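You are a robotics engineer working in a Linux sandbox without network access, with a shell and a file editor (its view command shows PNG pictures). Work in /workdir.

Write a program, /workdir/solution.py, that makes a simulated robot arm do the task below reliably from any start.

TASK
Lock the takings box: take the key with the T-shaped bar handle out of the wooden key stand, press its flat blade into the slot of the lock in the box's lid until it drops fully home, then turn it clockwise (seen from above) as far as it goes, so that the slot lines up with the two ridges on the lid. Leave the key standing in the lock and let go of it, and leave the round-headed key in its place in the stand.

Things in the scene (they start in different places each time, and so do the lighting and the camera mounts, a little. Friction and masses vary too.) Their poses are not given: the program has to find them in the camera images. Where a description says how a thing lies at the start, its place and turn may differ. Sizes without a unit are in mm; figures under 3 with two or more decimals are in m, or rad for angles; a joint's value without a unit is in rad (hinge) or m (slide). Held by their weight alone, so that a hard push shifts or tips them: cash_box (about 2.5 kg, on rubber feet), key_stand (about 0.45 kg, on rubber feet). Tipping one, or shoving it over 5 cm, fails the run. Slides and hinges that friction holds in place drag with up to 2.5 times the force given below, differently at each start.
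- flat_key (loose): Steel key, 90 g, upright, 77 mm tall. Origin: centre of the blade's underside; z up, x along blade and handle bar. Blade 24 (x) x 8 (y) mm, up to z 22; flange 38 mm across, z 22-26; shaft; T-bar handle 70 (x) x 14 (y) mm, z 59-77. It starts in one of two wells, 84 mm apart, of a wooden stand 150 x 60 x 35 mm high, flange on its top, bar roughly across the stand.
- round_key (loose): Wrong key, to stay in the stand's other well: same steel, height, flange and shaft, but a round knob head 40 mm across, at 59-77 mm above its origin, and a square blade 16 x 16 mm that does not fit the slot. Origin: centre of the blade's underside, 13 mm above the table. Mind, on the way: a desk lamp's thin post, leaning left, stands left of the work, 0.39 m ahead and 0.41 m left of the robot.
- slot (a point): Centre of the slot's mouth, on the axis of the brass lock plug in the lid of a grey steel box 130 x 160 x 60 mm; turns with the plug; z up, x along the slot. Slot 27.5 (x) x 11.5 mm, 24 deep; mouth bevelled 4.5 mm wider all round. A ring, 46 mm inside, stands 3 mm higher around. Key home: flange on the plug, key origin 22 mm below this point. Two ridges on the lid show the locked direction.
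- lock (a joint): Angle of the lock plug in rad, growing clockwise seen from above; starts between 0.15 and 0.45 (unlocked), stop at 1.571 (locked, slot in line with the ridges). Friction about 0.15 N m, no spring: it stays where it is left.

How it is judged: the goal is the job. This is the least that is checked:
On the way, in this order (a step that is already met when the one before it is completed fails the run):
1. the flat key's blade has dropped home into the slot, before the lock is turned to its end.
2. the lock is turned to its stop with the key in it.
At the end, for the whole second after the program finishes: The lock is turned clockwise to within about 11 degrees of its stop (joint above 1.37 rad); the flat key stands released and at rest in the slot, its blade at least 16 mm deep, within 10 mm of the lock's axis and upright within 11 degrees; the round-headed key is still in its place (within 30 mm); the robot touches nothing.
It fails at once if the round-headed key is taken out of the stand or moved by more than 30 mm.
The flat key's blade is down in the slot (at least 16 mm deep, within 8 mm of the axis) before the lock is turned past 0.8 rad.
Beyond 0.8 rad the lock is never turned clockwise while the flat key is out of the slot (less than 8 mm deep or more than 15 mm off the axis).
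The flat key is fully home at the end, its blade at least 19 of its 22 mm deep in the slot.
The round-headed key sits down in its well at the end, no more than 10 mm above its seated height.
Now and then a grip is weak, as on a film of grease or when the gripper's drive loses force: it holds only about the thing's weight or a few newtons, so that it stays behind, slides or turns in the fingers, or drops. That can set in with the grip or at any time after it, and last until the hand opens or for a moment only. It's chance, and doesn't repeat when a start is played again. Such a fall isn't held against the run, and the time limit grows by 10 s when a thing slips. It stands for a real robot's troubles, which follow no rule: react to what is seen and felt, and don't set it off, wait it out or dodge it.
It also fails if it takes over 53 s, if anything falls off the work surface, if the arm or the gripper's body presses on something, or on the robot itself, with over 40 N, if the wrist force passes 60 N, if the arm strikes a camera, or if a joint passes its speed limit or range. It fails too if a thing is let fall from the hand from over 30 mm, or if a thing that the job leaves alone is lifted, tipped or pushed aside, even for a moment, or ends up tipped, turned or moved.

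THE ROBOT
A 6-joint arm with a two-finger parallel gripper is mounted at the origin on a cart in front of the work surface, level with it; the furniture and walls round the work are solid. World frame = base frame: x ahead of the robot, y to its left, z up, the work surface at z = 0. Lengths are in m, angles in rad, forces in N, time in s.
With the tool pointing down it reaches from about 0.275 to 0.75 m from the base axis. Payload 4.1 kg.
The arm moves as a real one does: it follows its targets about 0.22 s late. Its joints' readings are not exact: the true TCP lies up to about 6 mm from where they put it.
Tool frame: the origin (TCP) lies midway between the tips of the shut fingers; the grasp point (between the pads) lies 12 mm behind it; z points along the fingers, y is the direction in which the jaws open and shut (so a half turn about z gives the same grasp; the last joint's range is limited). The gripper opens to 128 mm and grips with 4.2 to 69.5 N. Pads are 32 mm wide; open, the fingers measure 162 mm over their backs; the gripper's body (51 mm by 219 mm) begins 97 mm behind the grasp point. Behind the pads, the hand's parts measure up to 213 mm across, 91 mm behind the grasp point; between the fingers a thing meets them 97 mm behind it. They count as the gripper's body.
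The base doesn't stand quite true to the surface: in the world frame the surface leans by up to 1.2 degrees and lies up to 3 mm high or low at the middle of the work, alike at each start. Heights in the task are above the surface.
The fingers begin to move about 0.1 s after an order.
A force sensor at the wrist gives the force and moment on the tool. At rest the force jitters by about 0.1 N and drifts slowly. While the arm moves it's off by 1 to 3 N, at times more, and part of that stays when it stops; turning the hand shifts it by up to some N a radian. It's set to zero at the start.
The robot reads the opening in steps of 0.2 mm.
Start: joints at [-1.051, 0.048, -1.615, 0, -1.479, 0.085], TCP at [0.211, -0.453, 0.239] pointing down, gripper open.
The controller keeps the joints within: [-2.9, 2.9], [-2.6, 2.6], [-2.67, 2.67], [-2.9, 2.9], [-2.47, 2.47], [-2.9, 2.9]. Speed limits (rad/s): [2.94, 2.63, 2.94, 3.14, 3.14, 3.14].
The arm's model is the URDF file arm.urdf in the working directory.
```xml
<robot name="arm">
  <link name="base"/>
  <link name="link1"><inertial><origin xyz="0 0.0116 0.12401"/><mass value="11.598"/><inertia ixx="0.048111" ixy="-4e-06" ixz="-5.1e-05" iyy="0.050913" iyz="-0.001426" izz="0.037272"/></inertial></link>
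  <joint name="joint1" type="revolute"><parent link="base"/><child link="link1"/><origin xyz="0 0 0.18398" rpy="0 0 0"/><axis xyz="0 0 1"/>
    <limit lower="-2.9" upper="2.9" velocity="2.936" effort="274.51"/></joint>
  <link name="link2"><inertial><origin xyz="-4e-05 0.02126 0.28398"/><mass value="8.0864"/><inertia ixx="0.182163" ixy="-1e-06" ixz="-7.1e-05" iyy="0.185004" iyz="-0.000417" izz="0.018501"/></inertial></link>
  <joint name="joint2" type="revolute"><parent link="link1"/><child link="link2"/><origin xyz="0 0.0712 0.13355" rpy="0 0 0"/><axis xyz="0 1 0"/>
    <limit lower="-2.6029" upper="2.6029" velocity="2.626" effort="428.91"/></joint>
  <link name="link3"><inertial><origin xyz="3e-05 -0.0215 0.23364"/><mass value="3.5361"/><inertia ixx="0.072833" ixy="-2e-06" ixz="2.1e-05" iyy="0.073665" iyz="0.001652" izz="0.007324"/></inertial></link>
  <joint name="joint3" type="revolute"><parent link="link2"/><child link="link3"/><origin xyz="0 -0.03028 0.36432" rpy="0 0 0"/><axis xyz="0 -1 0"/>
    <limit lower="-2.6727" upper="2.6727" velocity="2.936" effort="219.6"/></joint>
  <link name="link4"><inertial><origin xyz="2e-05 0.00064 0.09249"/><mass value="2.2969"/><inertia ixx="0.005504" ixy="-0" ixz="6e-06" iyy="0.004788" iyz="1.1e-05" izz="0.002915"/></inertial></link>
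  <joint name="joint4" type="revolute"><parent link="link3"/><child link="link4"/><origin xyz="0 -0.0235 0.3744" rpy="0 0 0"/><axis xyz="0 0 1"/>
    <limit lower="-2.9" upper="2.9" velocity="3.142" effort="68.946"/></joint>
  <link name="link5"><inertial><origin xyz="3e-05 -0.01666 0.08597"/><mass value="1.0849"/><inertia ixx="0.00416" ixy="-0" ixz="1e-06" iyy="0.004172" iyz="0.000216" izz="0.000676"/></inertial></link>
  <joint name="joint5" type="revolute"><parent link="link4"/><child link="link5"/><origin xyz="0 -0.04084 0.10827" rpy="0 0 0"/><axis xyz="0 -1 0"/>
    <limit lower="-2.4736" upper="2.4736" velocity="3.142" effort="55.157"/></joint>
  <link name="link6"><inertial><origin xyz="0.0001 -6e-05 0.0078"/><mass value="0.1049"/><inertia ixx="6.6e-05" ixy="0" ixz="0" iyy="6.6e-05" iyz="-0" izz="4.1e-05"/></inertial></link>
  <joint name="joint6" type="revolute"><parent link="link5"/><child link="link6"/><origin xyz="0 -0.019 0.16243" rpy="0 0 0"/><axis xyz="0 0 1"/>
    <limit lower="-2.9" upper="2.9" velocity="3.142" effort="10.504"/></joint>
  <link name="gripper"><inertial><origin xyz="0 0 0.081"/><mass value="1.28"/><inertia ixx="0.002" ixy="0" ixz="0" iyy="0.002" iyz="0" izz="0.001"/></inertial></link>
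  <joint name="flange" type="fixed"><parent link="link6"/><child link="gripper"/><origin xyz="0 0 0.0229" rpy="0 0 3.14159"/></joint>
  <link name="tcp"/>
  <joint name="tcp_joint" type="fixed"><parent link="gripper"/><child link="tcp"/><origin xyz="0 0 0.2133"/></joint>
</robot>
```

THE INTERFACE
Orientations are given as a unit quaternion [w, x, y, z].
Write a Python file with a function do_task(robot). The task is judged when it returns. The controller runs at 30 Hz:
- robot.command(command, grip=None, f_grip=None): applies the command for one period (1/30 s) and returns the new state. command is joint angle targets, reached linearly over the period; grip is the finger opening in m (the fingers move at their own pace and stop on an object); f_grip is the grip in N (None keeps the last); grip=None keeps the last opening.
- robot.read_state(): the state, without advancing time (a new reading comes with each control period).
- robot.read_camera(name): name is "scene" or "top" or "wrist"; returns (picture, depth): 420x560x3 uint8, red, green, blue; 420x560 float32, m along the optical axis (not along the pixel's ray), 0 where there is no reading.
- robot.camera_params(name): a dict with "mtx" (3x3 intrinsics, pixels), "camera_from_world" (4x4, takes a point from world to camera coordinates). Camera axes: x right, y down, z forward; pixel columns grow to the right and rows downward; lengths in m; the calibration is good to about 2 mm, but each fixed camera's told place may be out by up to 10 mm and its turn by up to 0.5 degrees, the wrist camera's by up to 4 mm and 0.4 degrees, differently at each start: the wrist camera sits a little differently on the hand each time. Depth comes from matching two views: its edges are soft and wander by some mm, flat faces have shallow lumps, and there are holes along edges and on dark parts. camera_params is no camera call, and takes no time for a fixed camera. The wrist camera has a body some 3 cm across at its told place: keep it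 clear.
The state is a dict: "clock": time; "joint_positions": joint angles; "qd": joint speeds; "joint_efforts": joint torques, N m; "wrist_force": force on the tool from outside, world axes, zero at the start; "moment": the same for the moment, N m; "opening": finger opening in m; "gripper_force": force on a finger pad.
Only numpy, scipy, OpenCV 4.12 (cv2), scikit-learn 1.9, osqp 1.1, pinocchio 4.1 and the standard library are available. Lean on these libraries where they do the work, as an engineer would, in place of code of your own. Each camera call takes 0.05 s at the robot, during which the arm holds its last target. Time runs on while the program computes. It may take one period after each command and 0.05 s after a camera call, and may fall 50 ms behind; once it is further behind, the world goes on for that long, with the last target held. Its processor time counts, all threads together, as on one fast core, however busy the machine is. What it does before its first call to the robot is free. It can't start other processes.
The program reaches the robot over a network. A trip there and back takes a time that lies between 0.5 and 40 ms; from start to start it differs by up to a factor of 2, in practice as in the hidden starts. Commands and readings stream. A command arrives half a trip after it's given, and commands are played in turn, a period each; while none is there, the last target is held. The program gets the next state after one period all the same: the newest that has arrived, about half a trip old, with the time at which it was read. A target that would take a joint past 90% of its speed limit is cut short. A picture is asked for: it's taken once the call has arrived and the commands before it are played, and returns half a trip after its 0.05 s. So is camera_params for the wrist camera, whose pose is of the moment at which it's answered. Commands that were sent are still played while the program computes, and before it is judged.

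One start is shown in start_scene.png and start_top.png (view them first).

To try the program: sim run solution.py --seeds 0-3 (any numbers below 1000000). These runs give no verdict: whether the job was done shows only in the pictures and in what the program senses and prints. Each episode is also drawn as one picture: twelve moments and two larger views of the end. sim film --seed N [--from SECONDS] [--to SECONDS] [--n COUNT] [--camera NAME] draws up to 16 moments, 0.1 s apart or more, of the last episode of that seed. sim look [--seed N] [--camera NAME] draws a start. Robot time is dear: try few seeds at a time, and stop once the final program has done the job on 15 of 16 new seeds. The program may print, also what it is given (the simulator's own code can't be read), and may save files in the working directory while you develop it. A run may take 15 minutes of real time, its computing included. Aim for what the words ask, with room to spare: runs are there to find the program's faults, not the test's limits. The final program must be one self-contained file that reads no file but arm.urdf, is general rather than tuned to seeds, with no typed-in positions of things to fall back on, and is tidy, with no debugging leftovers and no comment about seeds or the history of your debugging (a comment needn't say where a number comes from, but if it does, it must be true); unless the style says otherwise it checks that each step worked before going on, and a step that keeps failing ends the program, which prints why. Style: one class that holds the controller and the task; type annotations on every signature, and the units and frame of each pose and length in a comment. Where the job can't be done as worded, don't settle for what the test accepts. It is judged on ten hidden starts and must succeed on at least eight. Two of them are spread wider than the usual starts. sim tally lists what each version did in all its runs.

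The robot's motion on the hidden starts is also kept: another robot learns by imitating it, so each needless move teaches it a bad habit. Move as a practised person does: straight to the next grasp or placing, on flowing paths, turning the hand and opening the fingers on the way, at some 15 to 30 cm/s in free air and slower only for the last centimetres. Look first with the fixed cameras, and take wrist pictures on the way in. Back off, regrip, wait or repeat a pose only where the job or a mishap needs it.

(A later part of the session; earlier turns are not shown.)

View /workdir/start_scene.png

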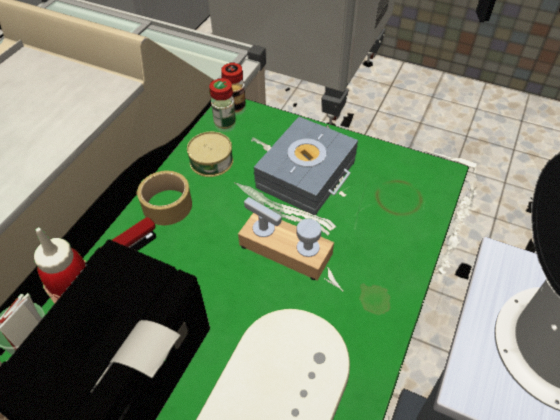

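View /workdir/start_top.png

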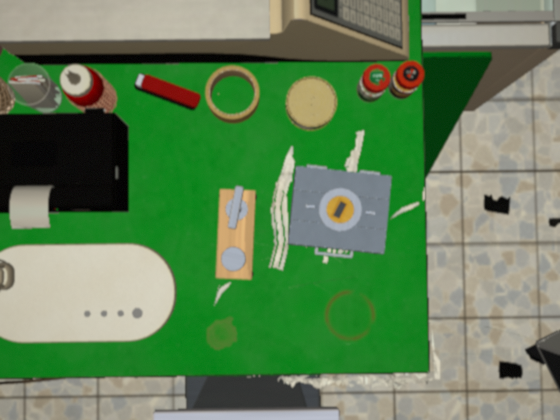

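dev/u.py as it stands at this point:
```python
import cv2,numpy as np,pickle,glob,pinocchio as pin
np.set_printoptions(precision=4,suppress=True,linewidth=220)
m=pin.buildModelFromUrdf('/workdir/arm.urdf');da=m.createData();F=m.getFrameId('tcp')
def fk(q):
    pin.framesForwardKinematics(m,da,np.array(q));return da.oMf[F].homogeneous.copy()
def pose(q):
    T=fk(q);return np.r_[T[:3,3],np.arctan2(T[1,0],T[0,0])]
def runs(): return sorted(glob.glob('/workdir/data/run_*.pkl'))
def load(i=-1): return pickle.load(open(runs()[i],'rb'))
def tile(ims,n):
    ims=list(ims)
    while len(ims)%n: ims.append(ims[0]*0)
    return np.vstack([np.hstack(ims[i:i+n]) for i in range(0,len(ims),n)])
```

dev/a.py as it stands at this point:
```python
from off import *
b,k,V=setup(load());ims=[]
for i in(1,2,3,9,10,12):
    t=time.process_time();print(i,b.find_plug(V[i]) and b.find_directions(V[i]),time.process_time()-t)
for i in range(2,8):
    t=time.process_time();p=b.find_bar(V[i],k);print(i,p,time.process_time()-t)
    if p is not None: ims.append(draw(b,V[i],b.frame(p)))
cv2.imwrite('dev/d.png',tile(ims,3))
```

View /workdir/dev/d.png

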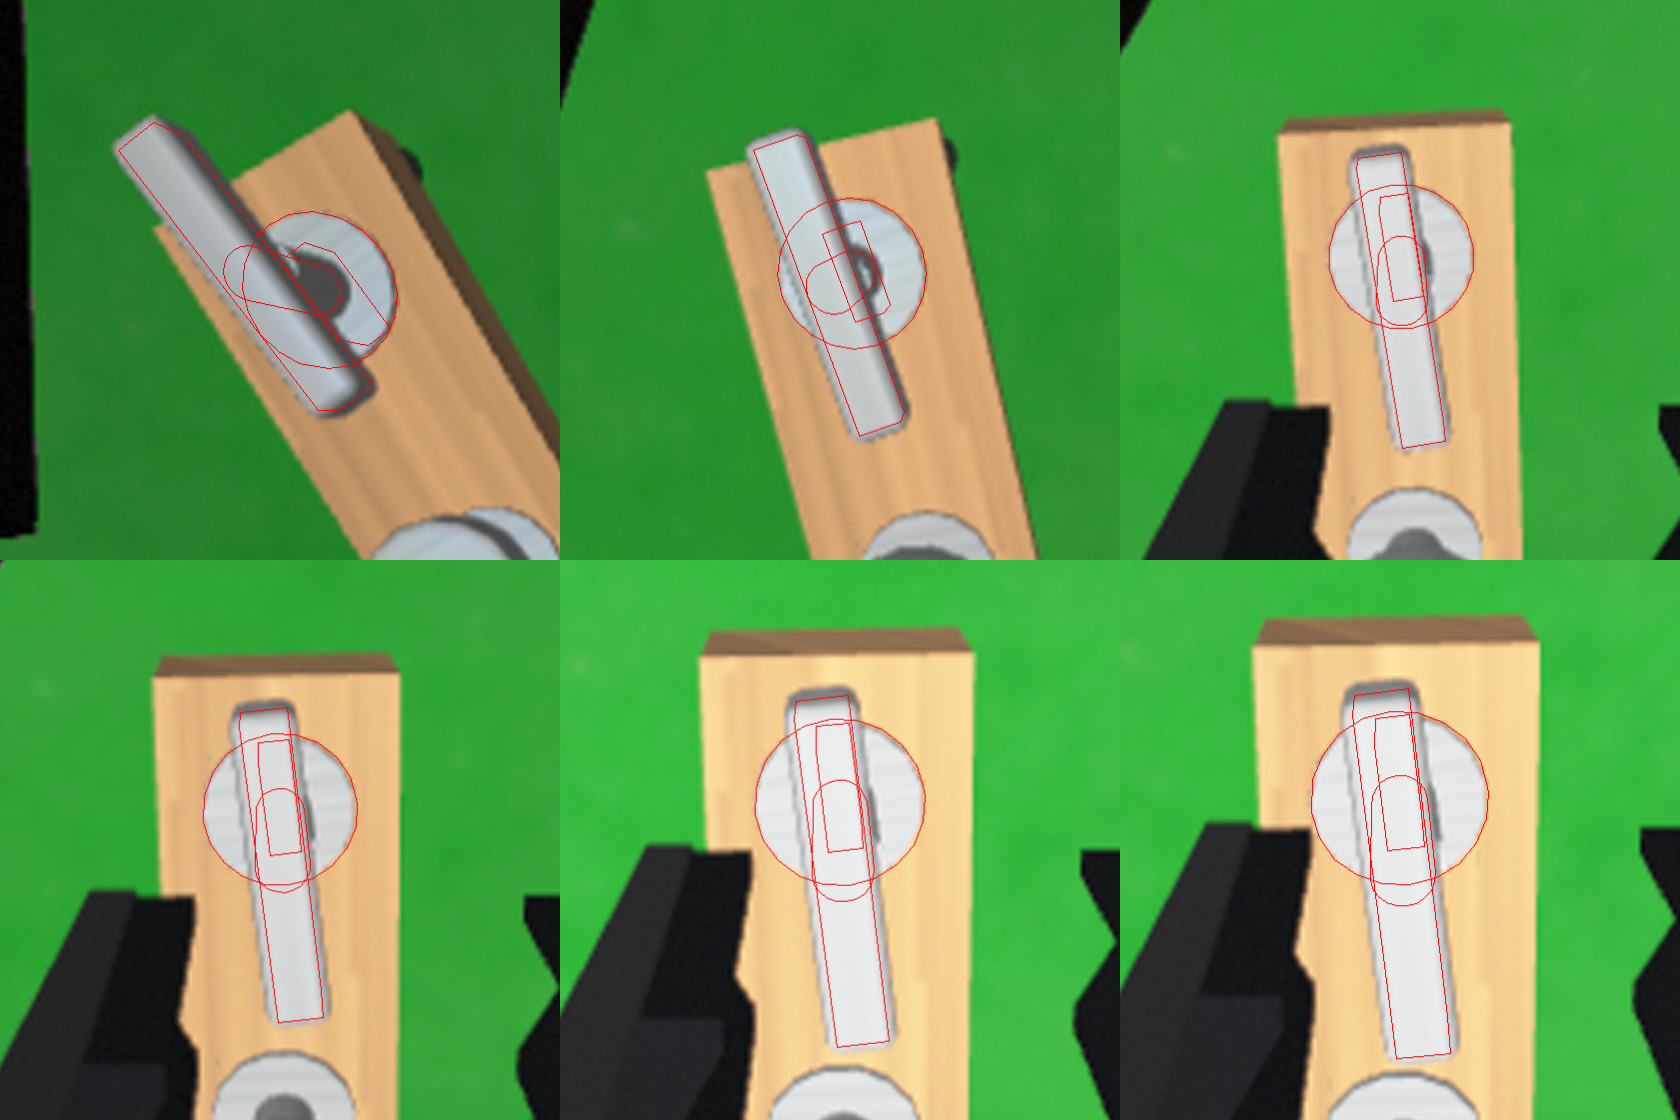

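```bash
cd /workdir; cat > dev/go.sh <<'E'
#!/bin/bash
cd /workdir; cat solution.py $2 dev/rec.py > dev/run.py; sim run dev/run.py --seeds $1
E
chmod +x dev/go.sh; dev/go.sh 0
```

```text
seed 0: ran (13.65 s)
  peaks (forces smoothed over 0.04 s; joint_speed as a share of its limit): {'wrist_N': 14.35, 'joint_speed': 0.29}
  printed:
    plug [ 0.5379 -0.1556] 0.057 249 249 -0.00034
    dirs -0.15 -0.155 1.176 -1.326 17.9
    plug [ 0.5301 -0.1557] 0.0575 259 259 0.00023
    dirs -0.145 -0.152 1.181 -1.326 17.8
    key [ 2.7 -0.3 -0.3 10.  -3.  -6.8] 110 121 0.35 0.26 6
    close True
    key [ 0.  -0.3 -0.5  1.2 14.7 -0.7] 116 108 0.32 0.77 3
    plug [ 0.5299 -0.1558] 0.0574 166 167 8e-05
    carry True [-0.001  -0.0004 -0.0575  0.0012  0.0147 -0.0007]
    D 6.97 [ 530.7 -154.7  139.  -143.5] [ -0.6  -0.7 -14.9  -2.3] [-0.08 -0.09  0.24  0.  ] 14.0 40.0
    D 7.01 [ 530.3 -154.8  137.3 -143.9] [ -0.2  -0.6 -16.3  -1.8] [-0.39 -0.22  0.12  0.01] 14.0 40.0
    D 7.04 [ 530.1 -154.8  135.4 -144.3] [  0.   -0.6 -17.3  -1.5] [-0.37 -0.46 -0.2  -0.01] 14.0 40.0
    D 7.08 [ 530.  -154.9  133.5 -144.6] [  0.1  -0.5 -17.9  -1.2] [-0.34 -0.02  0.33  0.01] 14.0 40.0
    D 7.11 [ 530.1 -155.   131.4 -144.8] [  0.   -0.4 -17.9  -1. ] [-0.49  0.51  0.32  0.  ] 14.0 40.0
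    D 7.14 [ 530.2 -155.1  129.1 -145. ] [ -0.1  -0.3 -17.4  -0.8] [-0.33  0.44  1.03  0.01] 14.0 40.0
    D 7.17 [ 530.3 -155.2  126.6 -145.2] [ -0.2  -0.2 -16.2  -0.6] [-0.39  0.4   0.3   0.  ] 14.0 40.0
    D 7.21 [ 530.3 -155.2  123.9 -145.4] [ -0.2  -0.2 -14.7  -0.4] [-0.15  0.26 -0.1   0.01] 14.0 40.0
    D 7.24 [ 530.2 -155.3  121.2 -145.5] [ -0.1  -0.2 -13.   -0.3] [ 0.3   0.41 -1.26  0.01] 14.0 40.0
    D 7.28 [ 530.  -155.3  118.6 -145.7] [  0.1  -0.2 -11.3  -0.1] [-0.09 -0.34 -1.21  0.  ] 14.0 40.0
    D 7.31 [ 529.8 -155.2  116.1 -145.8] [ 0.3 -0.2 -9.9  0. ] [ 0.18  0.03 -0.7  -0.01] 14.0 40.0
    D 7.34 [ 529.6 -155.2  113.9 -146. ] [ 0.5 -0.2 -8.7  0.2] [ 0.78 -0.53 -0.69 -0.  ] 14.0 40.0
    D 7.38 [ 529.4 -155.3  112.  -146. ] [ 0.7 -0.2 -7.7  0.3] [ 0.26  0.06 -0.88  0.01] 14.0 40.0
    D 7.41 [ 529.4 -155.3  110.4 -146.1] [ 0.7 -0.1 -7.1  0.3] [-0.4   0.38 -0.63  0.01] 14.0 40.0
    D 7.44 [ 529.4 -155.3  109.  -146.2] [ 0.7 -0.1 -6.8  0.4] [-0.42  0.48 -1.08 -0.01] 14.0 40.0
    D 7.47 [ 529.6 -155.4  107.9 -146.3] [ 0.5 -0.  -6.7  0.5] [-0.11  0.17 -0.75  0.01] 14.0 40.0
    D 7.51 [ 529.8 -155.5  107.  -146.3] [ 0.3  0.  -6.6  0.5] [-0.1   0.19 -0.77 -0.  ] 14.0 40.0
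    D 7.54 [ 530.  -155.5  106.2 -146.3] [ 0.1  0.1 -6.5  0.6] [ 0.31  0.44 -0.59  0.  ] 14.0 40.0
    D 7.58 [ 530.1 -155.6  105.4 -146.4] [-0.   0.2 -6.4  0.6] [ 0.36  0.24 -0.89 -0.  ] 14.0 40.0
    D 7.61 [ 530.3 -155.6  104.6 -146.4] [-0.2  0.2 -6.2  0.6] [ 0.11  0.06 -0.78 -0.  ] 14.0 40.0
    D 7.64 [ 530.4 -155.7  103.8 -146.5] [-0.3  0.3 -5.9  0.7] [ 0.01 -0.07 -0.59  0.01] 14.0 40.0
    D 7.67 [ 530.4 -155.7  102.9 -146.5] [-0.3  0.2 -5.5  0.7] [-0.31  0.08 -0.58  0.01] 14.0 40.0
    D 7.71 [ 530.3 -155.7  102.  -146.4] [-0.2  0.3 -5.1  0.6] [-0.06  0.45 -0.57  0.01] 14.0 40.0
    D 7.74 [ 530.3 -155.7  101.2 -146.4] [-0.2  0.3 -4.7  0.7] [-0.11  0.33 -0.51 -0.01] 14.0 40.0
    D 7.78 [ 530.2 -155.7  100.3 -146.4] [-0.1  0.3 -4.2  0.6] [ 0.01  0.26 -0.58 -0.01] 14.0 40.0
    D 7.81 [ 530.1 -155.7   99.6 -146.5] [-0.   0.3 -3.8  0.7] [ 0.33  0.34 -0.82  0.  ] 14.0 40.0
    D 7.84 [ 530.1 -155.7   98.9 -146.5] [ 0.   0.3 -3.3  0.7] [ 0.23  0.11 -0.45 -0.01] 14.0 40.0
    D 7.88 [ 530.  -155.7   98.2 -146.5] [ 0.1  0.3 -3.   0.7] [ 0.19  0.4  -0.31 -0.  ] 14.0 40.0
    D 7.91 [ 530.  -155.7   97.6 -146.5] [ 0.1  0.3 -2.6  0.7] [-0.03  0.5  -0.15 -0.  ] 14.0 40.0
    D 7.94 [ 530.  -155.7   97.2 -146.5] [ 0.1  0.3 -2.4  0.7] [-0.05  0.19 -0.31  0.  ] 14.0 40.0
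    D 7.97 [ 530.  -155.7   96.8 -146.5] [ 0.1  0.3 -2.3  0.7] [-0.25 -0.15 -0.63  0.  ] 14.0 40.0
    D 8.01 [ 530.  -155.7   96.4 -146.5] [ 0.1  0.3 -2.2  0.7] [-0.14 -0.25 -0.52 -0.02] 14.0 40.0
    D 8.04 [ 530.  -155.8   96.1 -146.5] [ 0.1  0.3 -2.1  0.7] [-0.09  0.07 -0.56  0.01] 14.0 40.0
    D 8.07 [ 530.1 -155.8   95.8 -146.4] [ 0.   0.3 -2.1  0.6] [ 0.13  0.32 -0.48  0.02] 14.0 40.0
    D 8.11 [ 530.1 -155.7   95.5 -146.3] [-0.   0.3 -2.1  0.6] [ 0.12 -0.01 -0.24  0.  ] 14.0 40.0
    D 8.14 [ 530.2 -155.7   95.2 -146.2] [-0.1  0.3 -2.1  0.4] [-0.16 -0.1  -0.3  -0.  ] 14.0 40.0
    D 8.18 [ 530.2 -155.6   95.  -146.1] [-0.1  0.2 -2.1  0.3] [-0.09  0.23 -0.34 -0.  ] 14.0 40.0
    D 8.21 [ 530.2 -155.6   94.7 -146.1] [-0.1  0.2 -2.1  0.3] [-0.31  0.19 -0.21 -0.  ] 14.0 40.0
    D 8.24 [ 530.2 -155.6   94.4 -146. ] [-0.1  0.1 -2.1  0.2] [-0.01 -0.01 -0.15  0.01] 14.0 40.0
    D 8.28 [ 530.2 -155.6   94.1 -145.9] [-0.1  0.1 -2.   0.2] [ 0.08 -0.02 -0.45  0.01] 14.0 40.0
    D 8.31 [ 530.2 -155.5   93.8 -145.9] [-0.1  0.1 -2.   0.1] [-0.16 -0.21 -0.31  0.01] 14.0 40.0
    D 8.34 [ 530.2 -155.5   93.5 -145.8] [-0.1  0.1 -2.   0. ] [-0.25 -0.26  0.18  0.  ] 14.0 40.0
    D 8.38 [ 530.1 -155.5   93.2 -145.9] [-0.   0.1 -1.9  0.1] [-0.17 -0.33  1.42 -0.  ] 14.0 40.0
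    D 8.41 [ 530.2 -155.5   93.1 -145.8] [-0.1  0.1 -2.  -0. ] [-1.03e+00  2.90e-01  1.04e+01 -1.00e-02] 14.0 40.0
    insert True [ 0.5301 -0.1554  0.0929 -0.1458 -0.0147  0.0007] [ 5.302e-01 -1.555e-01  9.310e-02 -1.458e-01 -1.500e-02  5.000e-04]
    D 8.44 [ 530.3 -155.5   93.  -145.7] [-0.2  0.1  0.7 -2.8] [-1.910e+00  4.600e-01  1.378e+01  1.000e-02] 14.0 40.0
    D 8.47 [ 530.3 -155.5   93.  -145.7] [-0.2  0.1  0.9 -8.4] [-2.490e+00  4.700e-01  1.536e+01  1.000e-02] 14.0 40.0
    D 8.51 [ 530.3 -155.5   93.  -145.7] [ -0.3   0.1   1.2 -16.7] [-2.59  0.54 15.23  0.  ] 14.0 40.0
    D 8.54 [ 530.3 -155.5   93.  -145.8] [ -0.3   0.1   1.4 -27.8] [-2.550e+00  4.700e-01  1.528e+01  1.000e-02] 14.0 40.0
    D 8.57 [ 530.3 -155.5   93.  -147.2] [ -0.4   0.1   1.7 -40.3] [-2.23 -0.12 14.03  0.02] 14.0 40.0
    D 8.61 [ 530.4 -155.5   93.1 -150.1] [ -0.5   0.1   1.8 -54. ] [-1.79 -0.93 10.97  0.02] 14.0 40.0
    D 8.64 [ 530.4 -155.5   93.1 -154.4] [ -0.5   0.1   2.  -69.1] [-1.23 -1.47  7.48  0.01] 14.0 40.0
    D 8.68 [ 530.4 -155.5   93.2 -160.7] [ -0.6   0.1   2.  -85.1] [-0.17 -1.25  4.03 -0.01] 14.0 40.0
    D 8.71 [ 530.4 -155.5   93.2 -169. ] [-5.000e-01  1.000e-01  2.000e+00 -1.018e+02] [ 0.12 -1.05  1.89  0.  ] 14.0 40.0
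    D 8.74 [ 530.2 -155.4   93.3 -179.6] [  -0.4   -0.     1.9 -118.9] [ 0.49 -0.1  -0.25 -0.01] 14.0 40.0
    D 8.78 [ 530.  -155.3   93.4 -192.4] [  -0.2   -0.2    1.8 -136.2] [ 1.11 -0.2  -0.53 -0.01] 14.0 40.0
    D 8.81 [ 530.  -155.2   93.5 -207.6] [-1.00e-01 -3.00e-01  1.70e+00 -1.51e+02] [ 0.16  0.04 -1.    0.  ] 14.0 40.0
    D 8.84 [ 529.9 -155.1   93.6 -225.4] [-1.000e-01 -4.000e-01  1.600e+00 -1.632e+02] [-0.75 -1.29 -1.17  0.  ] 14.0 40.0
    D 8.88 [ 529.9 -155.1   93.8 -245.3] [-1.000e-01 -3.000e-01  1.400e+00 -1.733e+02] [-0.95 -2.68 -1.77  0.  ] 14.0 40.0
    D 8.91 [ 529.9 -155.3   93.9 -267.3] [-0.000e+00 -1.000e-01  1.300e+00 -1.813e+02] [-0.86 -3.37 -0.7  -0.01] 14.0 40.0
    D 8.94 [ 529.8 -155.4   94.  -291.1] [   0.    -0.     1.2 -187.5] [-1.87 -3.96 -1.17  0.01] 14.0 40.0
    D 8.97 [ 529.8 -155.6   94.1 -316.1] [ 1.000e-01  1.000e-01  1.100e+00 -1.925e+02] [-1.04 -4.11 -0.74  0.11] 14.0 40.0
    D 9.01 [ 529.8 -155.5   94.1 -341.7] [   0.     0.     1.  -196.9] [-0.57 -2.83 -1.96  0.29] 14.0 40.0
    D 9.04 [ 529.8 -155.5   94.1 -369. ] [   0.    -0.     1.  -199.6] [-1.12 -3.26 -2.59  0.28] 14.0 40.0
    D 9.07 [ 529.8 -155.4   94.1 -396.9] [ 0.000e+00 -1.000e-01  1.000e+00 -2.017e+02] [-0.8  -3.13 -3.27  0.26] 14.0 40.0
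    D 9.11 [ 529.8 -155.4   94.1 -425.2] [-0.000e+00 -2.000e-01  1.000e+00 -2.034e+02] [-0.99 -2.65 -3.92  0.28] 14.0 40.0
    D 9.14 [ 529.8 -155.3   94.1 -454. ] [-0.000e+00 -2.000e-01  9.000e-01 -2.046e+02] [ 0.32 -2.28 -3.56  0.27] 14.0 40.0
    D 9.18 [ 529.9 -155.3   94.2 -483. ] [  -0.    -0.3    0.9 -205.5] [-0.06 -2.18 -4.44  0.26] 14.0 40.0
    D 9.21 [ 529.9 -155.3   94.2 -512.4] [-1.000e-01 -3.000e-01  9.000e-01 -2.062e+02] [-0.61 -2.85 -5.57  0.26] 14.0 40.0
    D 9.24 [ 529.9 -155.2   94.2 -541.9] [-1.000e-01 -4.000e-01  8.000e-01 -2.067e+02] [ 0.28 -1.5  -5.65  0.27] 14.0 40.0
    D 9.28 [ 529.9 -155.2   94.2 -571.4] [-1.000e-01 -5.000e-01  7.000e-01 -2.072e+02] [ 0.4  -1.46 -4.85  0.26] 14.0 40.0
    D 9.31 [ 530.  -155.2   94.2 -601.2] [-1.000e-01 -5.000e-01  7.000e-01 -2.074e+02] [ 0.51 -1.96 -6.21  0.27] 14.0 40.0
    D 9.34 [ 530.  -155.1   94.2 -630.9] [-2.000e-01 -6.000e-01  6.000e-01 -2.076e+02] [ 1.25 -0.8  -5.93  0.26] 14.0 40.0
    D 9.38 [ 530.  -155.    94.2 -660.8] [-2.000e-01 -6.000e-01  5.000e-01 -2.078e+02] [ 0.82 -0.88 -5.65  0.27] 14.0 40.0
    D 9.41 [ 530.  -155.    94.2 -690.6] [-2.000e-01 -7.000e-01  5.000e-01 -2.079e+02] [ 0.59 -0.81 -4.41  0.27] 14.0 40.0
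    D 9.44 [ 530.  -155.    94.2 -720.6] [-2.00e-01 -7.00e-01  5.00e-01 -2.08e+02] [ 0.94  0.03 -3.49  0.26] 14.0 40.0
    D 9.47 [ 530.1 -155.    94.2 -750.5] [-2.000e-01 -7.000e-01  5.000e-01 -2.081e+02] [ 1.54 -0.61 -2.24  0.26] 14.0 40.0
    D 9.51 [ 530.1 -155.    94.2 -780.4] [-2.000e-01 -7.000e-01  5.000e-01 -2.082e+02] [ 1.08  0.47 -1.55  0.27] 14.0 40.0
    D 9.54 [ 530.1 -154.9   94.2 -810.4] [  -0.3   -0.8    0.5 -208.2] [ 1.94  0.5  -2.03  0.26] 14.0 40.0
    D 9.57 [ 530.2 -154.9   94.2 -840.3] [  -0.3   -0.8    0.5 -208.3] [ 2.07  0.56 -1.65  0.26] 14.0 40.0
    D 9.61 [ 530.2 -154.8   94.2 -870.3] [  -0.4   -0.9    0.5 -208.3] [ 2.89  0.35 -0.21  0.27] 14.0 40.0
    D 9.64 [ 530.2 -154.8   94.2 -900.2] [  -0.4   -0.9    0.5 -208.3] [ 2.97 -0.05 -0.84  0.26] 14.0 40.0
    D 9.68 [ 530.3 -154.8   94.2 -930.2] [  -0.4   -0.9    0.5 -208.3] [ 2.4   0.46 -0.04  0.28] 14.0 40.0
    D 9.71 [ 530.3 -154.7   94.2 -960.2] [  -0.5   -1.     0.5 -208.3] [ 1.5   1.22 -1.23  0.28] 14.0 40.0
    D 9.74 [ 530.4 -154.7   94.2 -990.2] [  -0.5   -1.     0.5 -208.4] [ 2.05  1.4  -0.78  0.26] 14.0 40.0
    D 9.78 [  530.4  -154.7    94.2 -1020.2] [  -0.6   -1.     0.5 -208.3] [ 2.11  1.89 -0.88  0.27] 14.0 40.0
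    D 9.81 [  530.5  -154.7    94.2 -1050.2] [  -0.6   -1.     0.5 -207.2] [ 2.04  1.56 -0.77  0.27] 14.0 40.0
    D 9.84 [  530.5  -154.6    94.2 -1080.2] [  -0.7   -1.1    0.5 -202.7] [ 2.33  2.21 -0.01  0.27] 14.0 40.0
    D 9.88 [  530.6  -154.6    94.2 -1110.1] [  -0.7   -1.1    0.5 -195.2] [ 2.    2.27 -0.61  0.27] 14.0 40.0
    D 9.91 [  530.6  -154.6    94.2 -1139.7] [  -0.7   -1.1    0.5 -185.5] [ 2.22  2.7  -1.27  0.27] 14.0 40.0
    D 9.94 [  530.6  -154.5    94.2 -1168.5] [  -0.8   -1.1    0.5 -174.2] [ 2.32  2.79 -1.3   0.26] 14.0 40.0
    D 9.97 [  530.7  -154.5    94.2 -1196.2] [  -0.8   -1.2    0.4 -162. ] [ 1.55  2.6  -0.92  0.27] 14.0 40.0
    D 10.01 [  530.7  -154.5    94.2 -1222.5] [  -0.9   -1.2    0.5 -149.4] [ 2.24  3.03 -1.9   0.26] 14.0 40.0
    D 10.04 [  530.8  -154.5    94.2 -1247.2] [  -0.9   -1.2    0.4 -136.8] [ 2.92  3.15 -1.12  0.27] 14.0 40.0
    D 10.07 [  530.8  -154.5    94.2 -1270. ] [  -0.9   -1.2    0.4 -124.6] [ 3.12  3.23 -0.99  0.26] 14.0 40.0
    D 10.11 [  530.9  -154.5    94.2 -1291.2] [  -0.9   -1.1    0.4 -112.9] [ 3.52  2.22 -0.77  0.26] 14.0 40.0
    D 10.14 [  530.9  -154.5    94.2 -1310.4] [  -1.    -1.1    0.4 -102. ] [ 3.61  3.13 -1.41  0.26] 14.0 40.0
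    D 10.18 [  530.9  -154.5    94.2 -1328. ] [ -1.   -1.1   0.4 -91.8] [ 3.19  2.98 -0.55  0.25] 14.0 40.0
    D 10.21 [  531.   -154.4    94.2 -1343.9] [ -1.   -1.1   0.4 -82.4] [ 2.71  2.8  -0.84  0.26] 14.0 40.0
    D 10.24 [  531.   -154.4    94.2 -1358.3] [ -1.   -1.1   0.4 -73.8] [ 2.55  2.96 -0.42  0.24] 14.0 40.0
    D 10.28 [  531.   -154.4    94.2 -1371.2] [ -1.   -1.1   0.4 -65.9] [ 2.85  1.87 -0.7   0.25] 14.0 40.0
    D 10.31 [  531.   -154.4    94.2 -1382.7] [ -1.   -1.1   0.4 -59.4] [ 3.39  1.86 -0.65  0.26] 14.0 40.0
    D 10.34 [  531.1  -154.4    94.2 -1393. ] [ -1.   -1.1   0.4 -54.1] [ 3.31  1.98 -0.69  0.27] 14.0 40.0
    D 10.38 [  531.1  -154.4    94.2 -1402.5] [ -1.   -1.1   0.4 -49.6] [ 3.79  2.35 -0.86  0.26] 14.0 40.0
    D 10.41 [  531.   -154.4    94.3 -1411. ] [ -1.   -1.    0.3 -46.1] [ 3.93  3.43 -1.07  0.26] 14.0 40.0
    D 10.44 [  531.   -154.5    94.2 -1418.7] [ -0.9  -1.    0.3 -43.4] [ 4.48  3.91 -1.83  0.26] 14.0 40.0
    D 10.47 [  531.1  -154.4    94.3 -1425.7] [ -0.9  -1.    0.3 -41.4] [ 4.86  3.28 -2.03  0.26] 14.0 40.0
    D 10.51 [  531.1  -154.4    94.3 -1432.2] [ -0.9  -0.9   0.2 -39.9] [ 4.6   3.   -1.78  0.27] 14.0 40.0
    D 10.54 [  531.1  -154.4    94.3 -1438.4] [ -0.9  -0.9   0.2 -38.7] [ 4.88  3.03 -1.39  0.26] 14.0 40.0
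    D 10.57 [  531.1  -154.4    94.3 -1444.3] [ -0.8  -0.9   0.2 -37.8] [ 4.33  3.   -1.04  0.27] 14.0 40.0
    D 10.61 [  531.1  -154.4    94.3 -1449.9] [ -0.8  -0.9   0.2 -37.2] [ 4.44  2.7  -1.4   0.25] 14.0 40.0
    D 10.64 [  531.1  -154.4    94.3 -1455.4] [ -0.8  -0.9   0.2 -36.7] [ 4.49  2.32 -1.27  0.25] 14.0 40.0
    D 10.68 [  531.2  -154.4    94.3 -1460.8] [ -0.8  -0.9   0.2 -36.3] [ 4.42  2.67 -0.67  0.25] 14.0 40.0
    D 10.71 [  531.2  -154.4    94.3 -1466.1] [ -0.7  -0.8   0.2 -36. ] [ 4.29  2.54 -0.72  0.26] 14.0 40.0
    D 10.74 [  531.2  -154.4    94.3 -1471.3] [ -0.7  -0.8   0.2 -35.8] [ 4.22  2.4  -0.56  0.25] 14.0 40.0
    D 10.78 [  531.2  -154.4    94.3 -1476.4] [ -0.7  -0.8   0.2 -35.7] [ 3.56  2.43 -0.47  0.24] 14.0 40.0
    D 10.81 [  531.2  -154.4    94.2 -1481.7] [ -0.7  -0.8   0.2 -35.4] [ 4.    2.59 -0.77  0.25] 14.0 40.0
    D 10.84 [  531.2  -154.4    94.2 -1486.8] [ -0.6  -0.7   0.2 -35.3] [ 4.11  2.77 -1.23  0.26] 14.0 40.0
    D 10.88 [  531.3  -154.4    94.2 -1491.8] [ -0.6  -0.8   0.2 -35.3] [ 3.87  2.73 -0.82  0.26] 14.0 40.0
    D 10.91 [  531.3  -154.4    94.2 -1496.9] [ -0.6  -0.7   0.2 -35.2] [ 4.41  2.68 -0.73  0.25] 14.0 40.0
    D 10.94 [  531.3  -154.4    94.3 -1501.9] [ -0.6  -0.7   0.2 -35.2] [ 4.04  2.62 -0.78  0.25] 14.0 40.0
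    D 10.97 [  531.3  -154.4    94.2 -1507. ] [ -0.6  -0.7   0.2 -35.1] [ 4.2   2.79 -0.7   0.25] 14.0 40.0
    D 11.01 [  531.3  -154.4    94.3 -1512.1] [ -0.6  -0.7   0.2 -35.1] [ 4.14  2.96 -0.91  0.26] 14.0 40.0
    D 11.04 [  531.3  -154.4    94.3 -1517. ] [ -0.6  -0.7   0.1 -35.1] [ 4.19  2.68 -0.76  0.28] 14.0 40.0
    D 11.07 [  531.3  -154.4    94.2 -1521.8] [ -0.5  -0.6   0.1 -35.3] [ 3.82  2.87 -1.14  0.36] 14.0 40.0
    D 11.11 [  531.3  -154.4    94.2 -1526.7] [ -0.5  -0.6   0.1 -35.4] [ 3.93  2.45 -0.98  0.43] 14.0 40.0
    D 11.14 [  531.3  -154.4    94.3 -1531.6] [ -0.4  -0.5   0.1 -35.5] [ 3.64  2.8  -0.84  0.49] 14.0 40.1
    D 11.18 [  531.3  -154.5    94.3 -1536.4] [ -0.4  -0.5   0.1 -35.7] [ 3.45  2.76 -1.27  0.54] 14.0 40.1
    D 11.21 [  531.3  -154.5    94.3 -1541.2] [ -0.4  -0.4   0.1 -35.9] [ 3.62  3.06 -1.26  0.61] 14.0 40.1
    D 11.24 [  531.3  -154.5    94.3 -1546.3] [ -0.4  -0.4   0.1 -35.9] [ 3.94  2.87 -1.07  0.65] 14.0 40.2
    D 11.28 [  531.3  -154.5    94.3 -1551.3] [ -0.3  -0.3   0.1 -35.8] [ 3.65  2.7  -0.84  0.71] 14.0 40.2
    turn True -1.4755284932851793 [ 0.5313 -0.1545  0.0943 -1.5513 -0.014   0.0021]
    D 11.31 [  531.3  -154.5    94.3 -1556.1] [-0.4 -0.3  0.1  4.8] [ 3.74  2.36 -0.97  0.77] 14.0 40.3
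    D 11.34 [  531.3  -154.5    94.3 -1560.8] [-0.4 -0.3  0.1  9.5] [ 3.68  2.72 -1.06  0.82] 14.0 40.3
    D 11.38 [  531.3  -154.5    94.3 -1563.7] [-0.3 -0.3  0.1 12.5] [ 3.81  2.29 -0.89  0.83] 14.2 40.4
    D 11.41 [  531.3  -154.6    94.3 -1564.5] [-0.3 -0.3  0.1 13.3] [ 2.03  0.98 -0.17  0.08] 14.9 4.8
    D 11.44 [  530.7  -154.8    94.3 -1565.1] [ 0.2 -0.1  0.1 13.8] [ 0.49  0.21 -0.42 -0.06] 18.7 0.1
    D 11.47 [  530.4  -154.9    94.3 -1562.9] [ 0.6 -0.   0.1 11.7] [-0.34 -0.41  0.01 -0.08] 24.2 0.0
    key [  1.7  -0.7  -0.2 -17.4  -0.6  -1. ] 114 152 0.38 0.98 4
    [ 5.32766988e-01 -1.54128627e-01  3.52719379e-02  1.66857367e+00
     -6.02921540e-04 -9.76175180e-04] [ 0.52993121 -0.15575995  0.05742059]
    data/run_1799216098223.pkl
seed 0 drawn, picture: /workdir/pics/film_3_0.png
1 run
```

View /workdir/pics/film_3_0.png

```bash
cd /workdir; cat > dev/a.py <<'E'
from u import *
L=load();C=[e for e in L if e[0]=='cam' and e[1]=='wrist']
cv2.imwrite('dev/d.png',tile([cv2.resize(e[2][130:340,180:400,::-1],None,fx=3.5,fy=3.5,interpolation=cv2.INTER_CUBIC) for e in C[2:]],2))
pp=None
for i,e in enumerate(L):
    if e[0]=='cmd':
        p=pose(e[4]['joint_positions']);t=e[4]['clock']
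        if pp is not None and t<7 and i%2==0: print('%.2f'%t,p,'v=%.2f'%(np.linalg.norm(p[:3]-pp[:3])/(t-tt)),e[4]['wrist_force'].round(1),'%.4f %.1f'%(e[4]['opening'],e[4]['gripper_force']))
        pp,tt=p,t
    if e[0]=='cam': print('cam',e[4]['clock'])
E
python dev/a.py
```

View /workdir/dev/d.png

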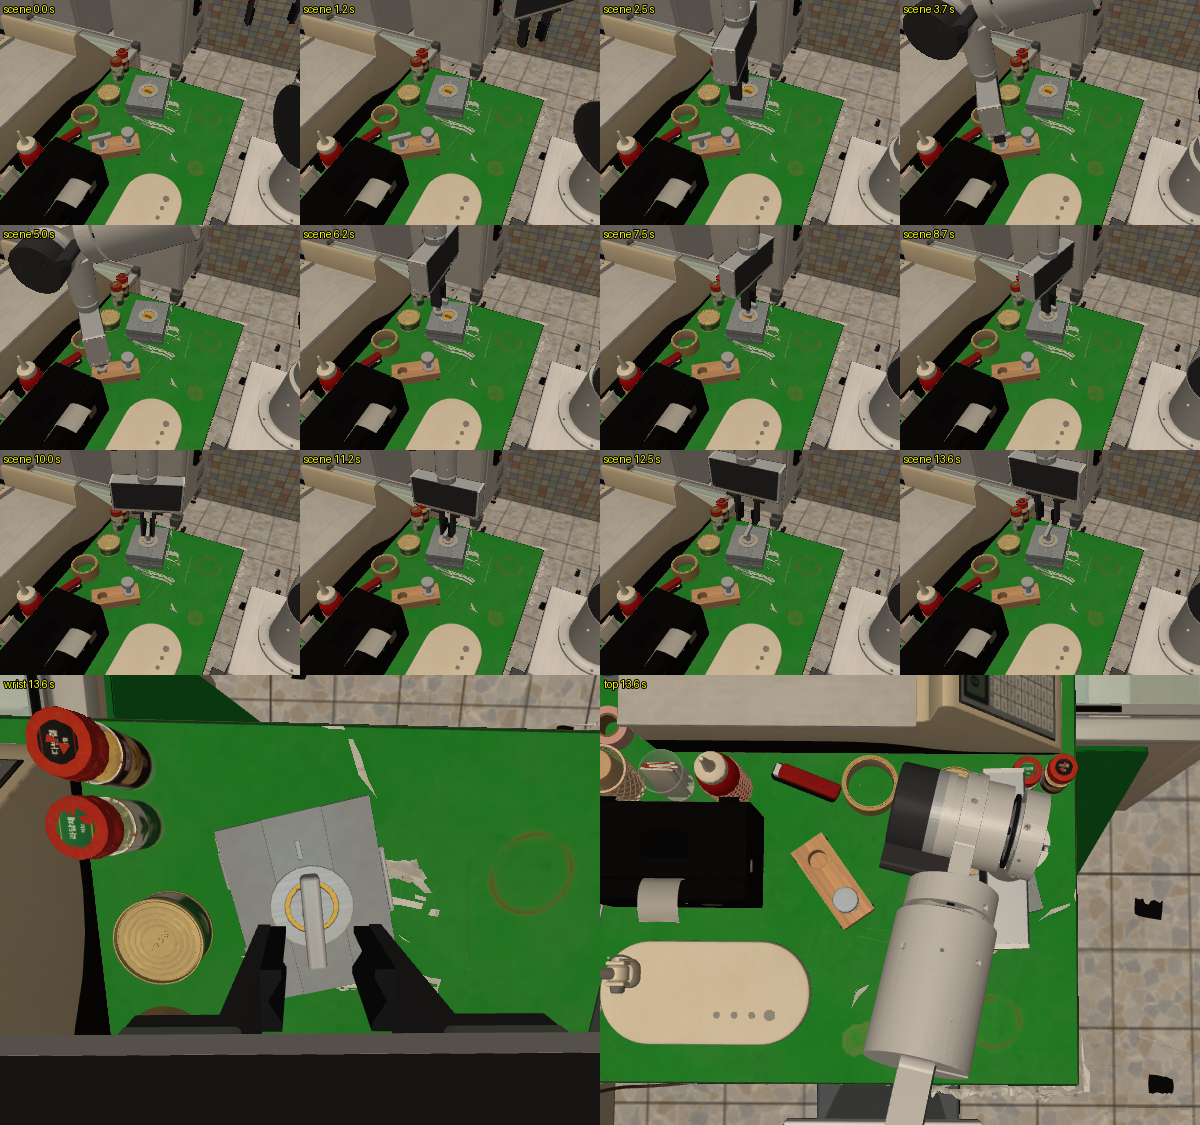

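```text
cam 0.075
0.14 [ 0.2104 -0.453   0.238  -1.136 ] v=0.00 [ 0.1  0.1 -0. ] 0.1285 0.0
0.21 [ 0.2104 -0.453   0.238  -1.136 ] v=0.00 [-0.  0.  0.] 0.1278 0.0
0.28 [ 0.2104 -0.453   0.238  -1.136 ] v=0.00 [-0.  -0.2  0. ] 0.1185 0.0
0.34 [ 0.2105 -0.4526  0.2379 -1.1348] v=0.01 [-0.5 -0.1  0.4] 0.1055 0.0
0.41 [ 0.2113 -0.4511  0.2376 -1.1301] v=0.03 [-0.9 -0.6  0.4] 0.0917 0.0
0.47 [ 0.2132 -0.4483  0.2372 -1.1206] v=0.06 [-0.2 -0.9 -0.3] 0.0777 0.0
0.54 [ 0.2164 -0.4434  0.2365 -1.1051] v=0.10 [-1.3 -0.6 -1.4] 0.0637 0.0
0.61 [ 0.2211 -0.4362  0.2358 -1.0826] v=0.14 [-2.2 -0.4  0. ] 0.0578 0.0
0.68 [ 0.2275 -0.4266  0.2349 -1.0532] v=0.18 [-3.   0.   0.5] 0.0565 0.0
0.74 [ 0.2351 -0.415   0.234  -1.0176] v=0.22 [-3.8 -1.2 -0.1] 0.0561 0.0
0.81 [ 0.2437 -0.4018  0.2331 -0.977 ] v=0.24 [-3.4 -0.5 -0.4] 0.0559 0.0
0.88 [ 0.2531 -0.3875  0.2319 -0.9329] v=0.26 [-2.3 -0.5 -1. ] 0.0559 0.0
0.94 [ 0.2629 -0.3726  0.2307 -0.8868] v=0.27 [-3.2 -1.2 -1.2] 0.0559 0.0
1.01 [ 0.2728 -0.3574  0.2294 -0.8395] v=0.27 [-1.9  0.7 -0.6] 0.0559 0.0
1.07 [ 0.2829 -0.342   0.2279 -0.7915] v=0.28 [-3.3  1.6  0.3] 0.0559 0.0
1.14 [ 0.2929 -0.3266  0.2265 -0.7433] v=0.28 [-3.3  0.9  0.2] 0.0559 0.0
1.21 [ 0.303  -0.3111  0.2249 -0.6948] v=0.28 [-2.7  1.5 -0.6] 0.0559 0.0
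1.27 [ 0.313  -0.2955  0.2234 -0.6463] v=0.28 [-5.4 -0.3 -0.2] 0.0559 0.0
1.34 [ 0.3231 -0.28    0.2219 -0.5977] v=0.28 [-5.8  0.5 -2. ] 0.0559 0.0
1.41 [ 0.3332 -0.2645  0.2203 -0.5491] v=0.28 [-5.8  0.9 -1. ] 0.0559 0.0
1.48 [ 0.3433 -0.2489  0.2188 -0.5005] v=0.28 [-5.5 -0.3  0.5] 0.0559 0.0
1.54 [ 0.3533 -0.2334  0.2173 -0.4519] v=0.28 [-6.8  0.5 -0.1] 0.0559 0.0
1.61 [ 0.3634 -0.2178  0.2159 -0.4032] v=0.28 [-6.4  0.9  1. ] 0.0559 0.0
1.68 [ 0.3735 -0.2023  0.2146 -0.3545] v=0.28 [-7.  -2.2 -0.1] 0.0559 0.0
1.74 [ 0.3834 -0.1867  0.2131 -0.3058] v=0.28 [-6.8 -1.1  0.2] 0.0559 0.0
1.81 [ 0.3932 -0.171   0.2113 -0.2572] v=0.28 [-8.2 -1.1 -1.3] 0.0559 0.0
cam 1.9083
1.94 [ 0.4132 -0.14    0.2082 -0.1606] v=0.28 [-5.9 -2.1 -0.6] 0.0559 0.0
2.01 [ 0.4216 -0.1266  0.2068 -0.1202] v=0.22 [-7.2 -2.6 -0.1] 0.0559 0.0
2.08 [ 0.4285 -0.1154  0.2055 -0.0852] v=0.20 [-8.9 -3.3 -0.6] 0.0559 0.0
2.14 [ 0.436  -0.1038  0.2044 -0.048 ] v=0.21 [-10.4  -2.6   0.1] 0.0559 0.0
2.21 [ 0.4446 -0.0908  0.2035 -0.0065] v=0.24 [-11.5  -4.3   0.1] 0.0559 0.0
2.27 [ 0.454  -0.0765  0.2024  0.0384] v=0.26 [-8.2 -3.4  0.6] 0.0559 0.0
2.34 [ 0.4639 -0.0615  0.2011  0.0851] v=0.27 [-9.  -3.2 -0.2] 0.0559 0.0
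2.41 [ 0.4739 -0.0462  0.1996  0.1329] v=0.28 [-8.7 -4.7 -0.5] 0.0559 0.0
2.48 [ 0.4838 -0.0308  0.198   0.181 ] v=0.28 [-10.9  -4.4  -0.3] 0.0559 0.0
2.54 [ 0.4938 -0.0152  0.1965  0.2294] v=0.28 [-12.4  -5.8   0.2] 0.0559 0.0
2.61 [0.5038 0.0003 0.195  0.2778] v=0.28 [-10.7  -6.4  -0.8] 0.0559 0.0
2.67 [0.5139 0.0159 0.1935 0.3262] v=0.28 [-9.9 -5.9 -0.8] 0.0559 0.0
2.74 [0.5238 0.0313 0.192  0.374 ] v=0.27 [-9.7 -4.8 -2.2] 0.0559 0.0
2.81 [0.5335 0.0462 0.1905 0.4198] v=0.26 [-10.   -6.9  -0.7] 0.0559 0.0
2.88 [0.5426 0.0601 0.189  0.4622] v=0.24 [-10.   -7.9  -0.1] 0.0559 0.0
2.94 [0.5506 0.0725 0.1871 0.4993] v=0.21 [-9.3 -6.3 -0.4] 0.0559 0.0
3.01 [0.5572 0.0828 0.1848 0.5302] v=0.18 [-12.   -9.1   0.3] 0.0559 0.0
cam 3.075
3.14 [0.5659 0.096  0.1775 0.5702] v=0.10 [-10.3  -7.8  -0.2] 0.0559 0.0
3.21 [0.5676 0.0989 0.1734 0.58  ] v=0.07 [-11.1  -8.7  -0.1] 0.0559 0.0
3.27 [0.5693 0.1005 0.1693 0.5863] v=0.07 [-10.5  -8.5   0.7] 0.0559 0.0
3.34 [0.571  0.1016 0.1643 0.5918] v=0.09 [-10.5  -9.3   0.1] 0.0559 0.0
3.41 [0.5717 0.1022 0.1571 0.5989] v=0.12 [-11.5  -9.    0.9] 0.0559 0.0
3.48 [0.5713 0.1026 0.1479 0.6092] v=0.15 [-10.7  -8.4  -0.4] 0.0559 0.0
3.54 [0.57   0.1028 0.1372 0.623 ] v=0.16 [-10.1  -9.2  -1.8] 0.0559 0.0
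3.61 [0.5685 0.103  0.1262 0.6396] v=0.17 [-10.9  -8.5  -2.2] 0.0559 0.0
3.67 [0.567  0.103  0.1153 0.6572] v=0.16 [-11.9  -9.8  -0.4] 0.0559 0.0
3.74 [0.5656 0.103  0.1052 0.6738] v=0.15 [-11.1 -10.   -0.8] 0.0559 0.0
3.81 [0.5645 0.1031 0.096  0.6879] v=0.13 [-10.4  -9.9  -1. ] 0.0559 0.0
3.88 [0.564  0.1032 0.0882 0.6984] v=0.11 [-10.2  -9.1  -0.3] 0.0559 0.0
3.94 [0.5639 0.1035 0.0819 0.7054] v=0.09 [-11.3  -9.   -1.5] 0.0559 0.0
4.01 [0.564  0.1037 0.0773 0.7097] v=0.06 [-10.9  -9.   -0.7] 0.0559 0.0
4.08 [0.5642 0.1039 0.0742 0.7123] v=0.04 [-10.5  -9.9  -0.2] 0.0559 0.0
4.14 [0.5645 0.104  0.0725 0.7138] v=0.02 [-10.8 -10.3  -0.8] 0.0559 0.0
4.21 [0.5648 0.1041 0.0718 0.7146] v=0.01 [-10.6  -9.7  -0.3] 0.0559 0.0
4.28 [0.565  0.1042 0.0715 0.7151] v=0.00 [-10.5  -9.7  -0. ] 0.0514 0.0
4.34 [0.5651 0.1042 0.0714 0.7154] v=0.00 [-10.8  -9.7  -0.5] 0.0397 0.0
4.41 [0.5651 0.1042 0.0712 0.7156] v=0.00 [-10.8  -9.5  -0.3] 0.0261 0.0
4.47 [0.5651 0.1042 0.0711 0.7156] v=0.00 [-10.2 -10.2   1.4] 0.0140 40.0
4.54 [0.5651 0.1042 0.071  0.7157] v=0.00 [-10.8 -10.6   5.8] 0.0140 40.0
4.61 [0.5651 0.1042 0.071  0.7157] v=0.00 [-10.9 -10.6   6.5] 0.0140 40.0
4.67 [0.5651 0.1042 0.071  0.7157] v=0.00 [-10.8 -10.6   6.4] 0.0140 40.0
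4.74 [0.5649 0.1042 0.0711 0.7157] v=0.01 [-10.   -9.7  -1.2] 0.0140 40.0
4.81 [0.5633 0.1038 0.0722 0.7157] v=0.04 [-11.2 -10.3  -2.6] 0.0140 40.0
4.88 [0.5621 0.1036 0.0759 0.7158] v=0.07 [-10.7 -10.2  -3.2] 0.0140 40.0
4.94 [0.5621 0.1036 0.0832 0.716 ] v=0.12 [-9.8 -9.5 -1.8] 0.0140 40.0
5.01 [0.5626 0.1038 0.0938 0.7164] v=0.17 [ -9.9 -10.5  -2.1] 0.0140 40.0
5.08 [0.5636 0.1041 0.1066 0.7167] v=0.20 [-10.7 -10.6  -3.1] 0.0140 40.0
5.14 [0.5645 0.1042 0.12   0.7169] v=0.20 [-12.9 -10.6  -3.9] 0.0140 40.0
5.21 [0.5649 0.1039 0.1329 0.7156] v=0.19 [-10.4 -10.8  -1.7] 0.0140 40.0
5.28 [0.5651 0.1025 0.1446 0.7105] v=0.17 [-10.7 -10.2  -1. ] 0.0140 40.0
5.34 [0.5651 0.0992 0.1541 0.6993] v=0.14 [-10.6  -8.6  -0.2] 0.0140 40.0
5.41 [0.5642 0.0933 0.1604 0.68  ] v=0.13 [-11.3  -7.3  -1.6] 0.0140 40.0
5.47 [0.5627 0.0842 0.1639 0.6514] v=0.16 [-10.9  -8.2  -0.4] 0.0140 40.0
5.54 [0.5605 0.0722 0.1652 0.6135] v=0.20 [-10.8  -7.5   0.4] 0.0140 40.0
5.61 [0.5578 0.0576 0.1654 0.5678] v=0.23 [-10.7  -7.1  -0.8] 0.0140 40.0
5.67 [0.5552 0.0413 0.1654 0.516 ] v=0.25 [-9.8 -7.4 -0.3] 0.0140 40.0
5.74 [0.5526 0.0241 0.1654 0.4602] v=0.26 [-10.   -8.3   0.3] 0.0140 40.0
5.81 [0.5499 0.0063 0.1654 0.402 ] v=0.27 [-9.6 -7.5 -0.3] 0.0140 40.0
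5.88 [ 0.5473 -0.0119  0.1654  0.3425] v=0.28 [-9.9 -7.5  0. ] 0.0140 40.0
5.94 [ 0.5449 -0.0302  0.1651  0.2824] v=0.28 [-8.7 -5.6 -0.1] 0.0140 40.0
6.01 [ 0.5424 -0.0485  0.1648  0.2219] v=0.28 [-9.7 -4.3  0.1] 0.0140 40.0
6.08 [ 0.5399 -0.0668  0.1643  0.1612] v=0.28 [-9.9 -3.4 -0.6] 0.0140 40.0
6.14 [ 0.5377 -0.0849  0.1637  0.1018] v=0.27 [-10.8  -4.1  -0.4] 0.0140 40.0
6.21 [ 0.5355 -0.1021  0.1622  0.0454] v=0.26 [-10.8  -5.3  -0. ] 0.0140 40.0
6.28 [ 0.5334 -0.1178  0.1596 -0.0056] v=0.23 [-10.9  -4.6  -0.8] 0.0140 40.0
6.34 [ 0.5315 -0.1311  0.156  -0.049 ] v=0.20 [-9.9 -4.7 -0.3] 0.0140 40.0
6.41 [ 0.5298 -0.1415  0.152  -0.0833] v=0.16 [-9.2 -4.1 -1.4] 0.0140 40.0
6.47 [ 0.5285 -0.1486  0.1481 -0.1079] v=0.11 [-9.4 -3.7 -1.3] 0.0140 40.0
cam 6.5417
6.61 [ 0.5276 -0.1549  0.1436 -0.1322] v=0.03 [-8.7 -3.  -1.6] 0.0140 40.0
6.67 [ 0.5279 -0.1559  0.1431 -0.1368] v=0.01 [-8.3 -2.7 -1.1] 0.0140 40.0
6.74 [ 0.5284 -0.1564  0.143  -0.1392] v=0.01 [-8.4 -2.5 -1. ] 0.0140 40.0
6.81 [ 0.529  -0.1568  0.1426 -0.1408] v=0.01 [-8.2 -2.8 -1. ] 0.0140 40.0
6.88 [ 0.5294 -0.1571  0.1413 -0.1421] v=0.02 [-8.  -2.6 -0.3] 0.0140 40.0
6.94 [ 0.5291 -0.1573  0.1389 -0.1434] v=0.04 [-8.3 -2.3 -0.5] 0.0140 40.0
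cam 12.3417
```

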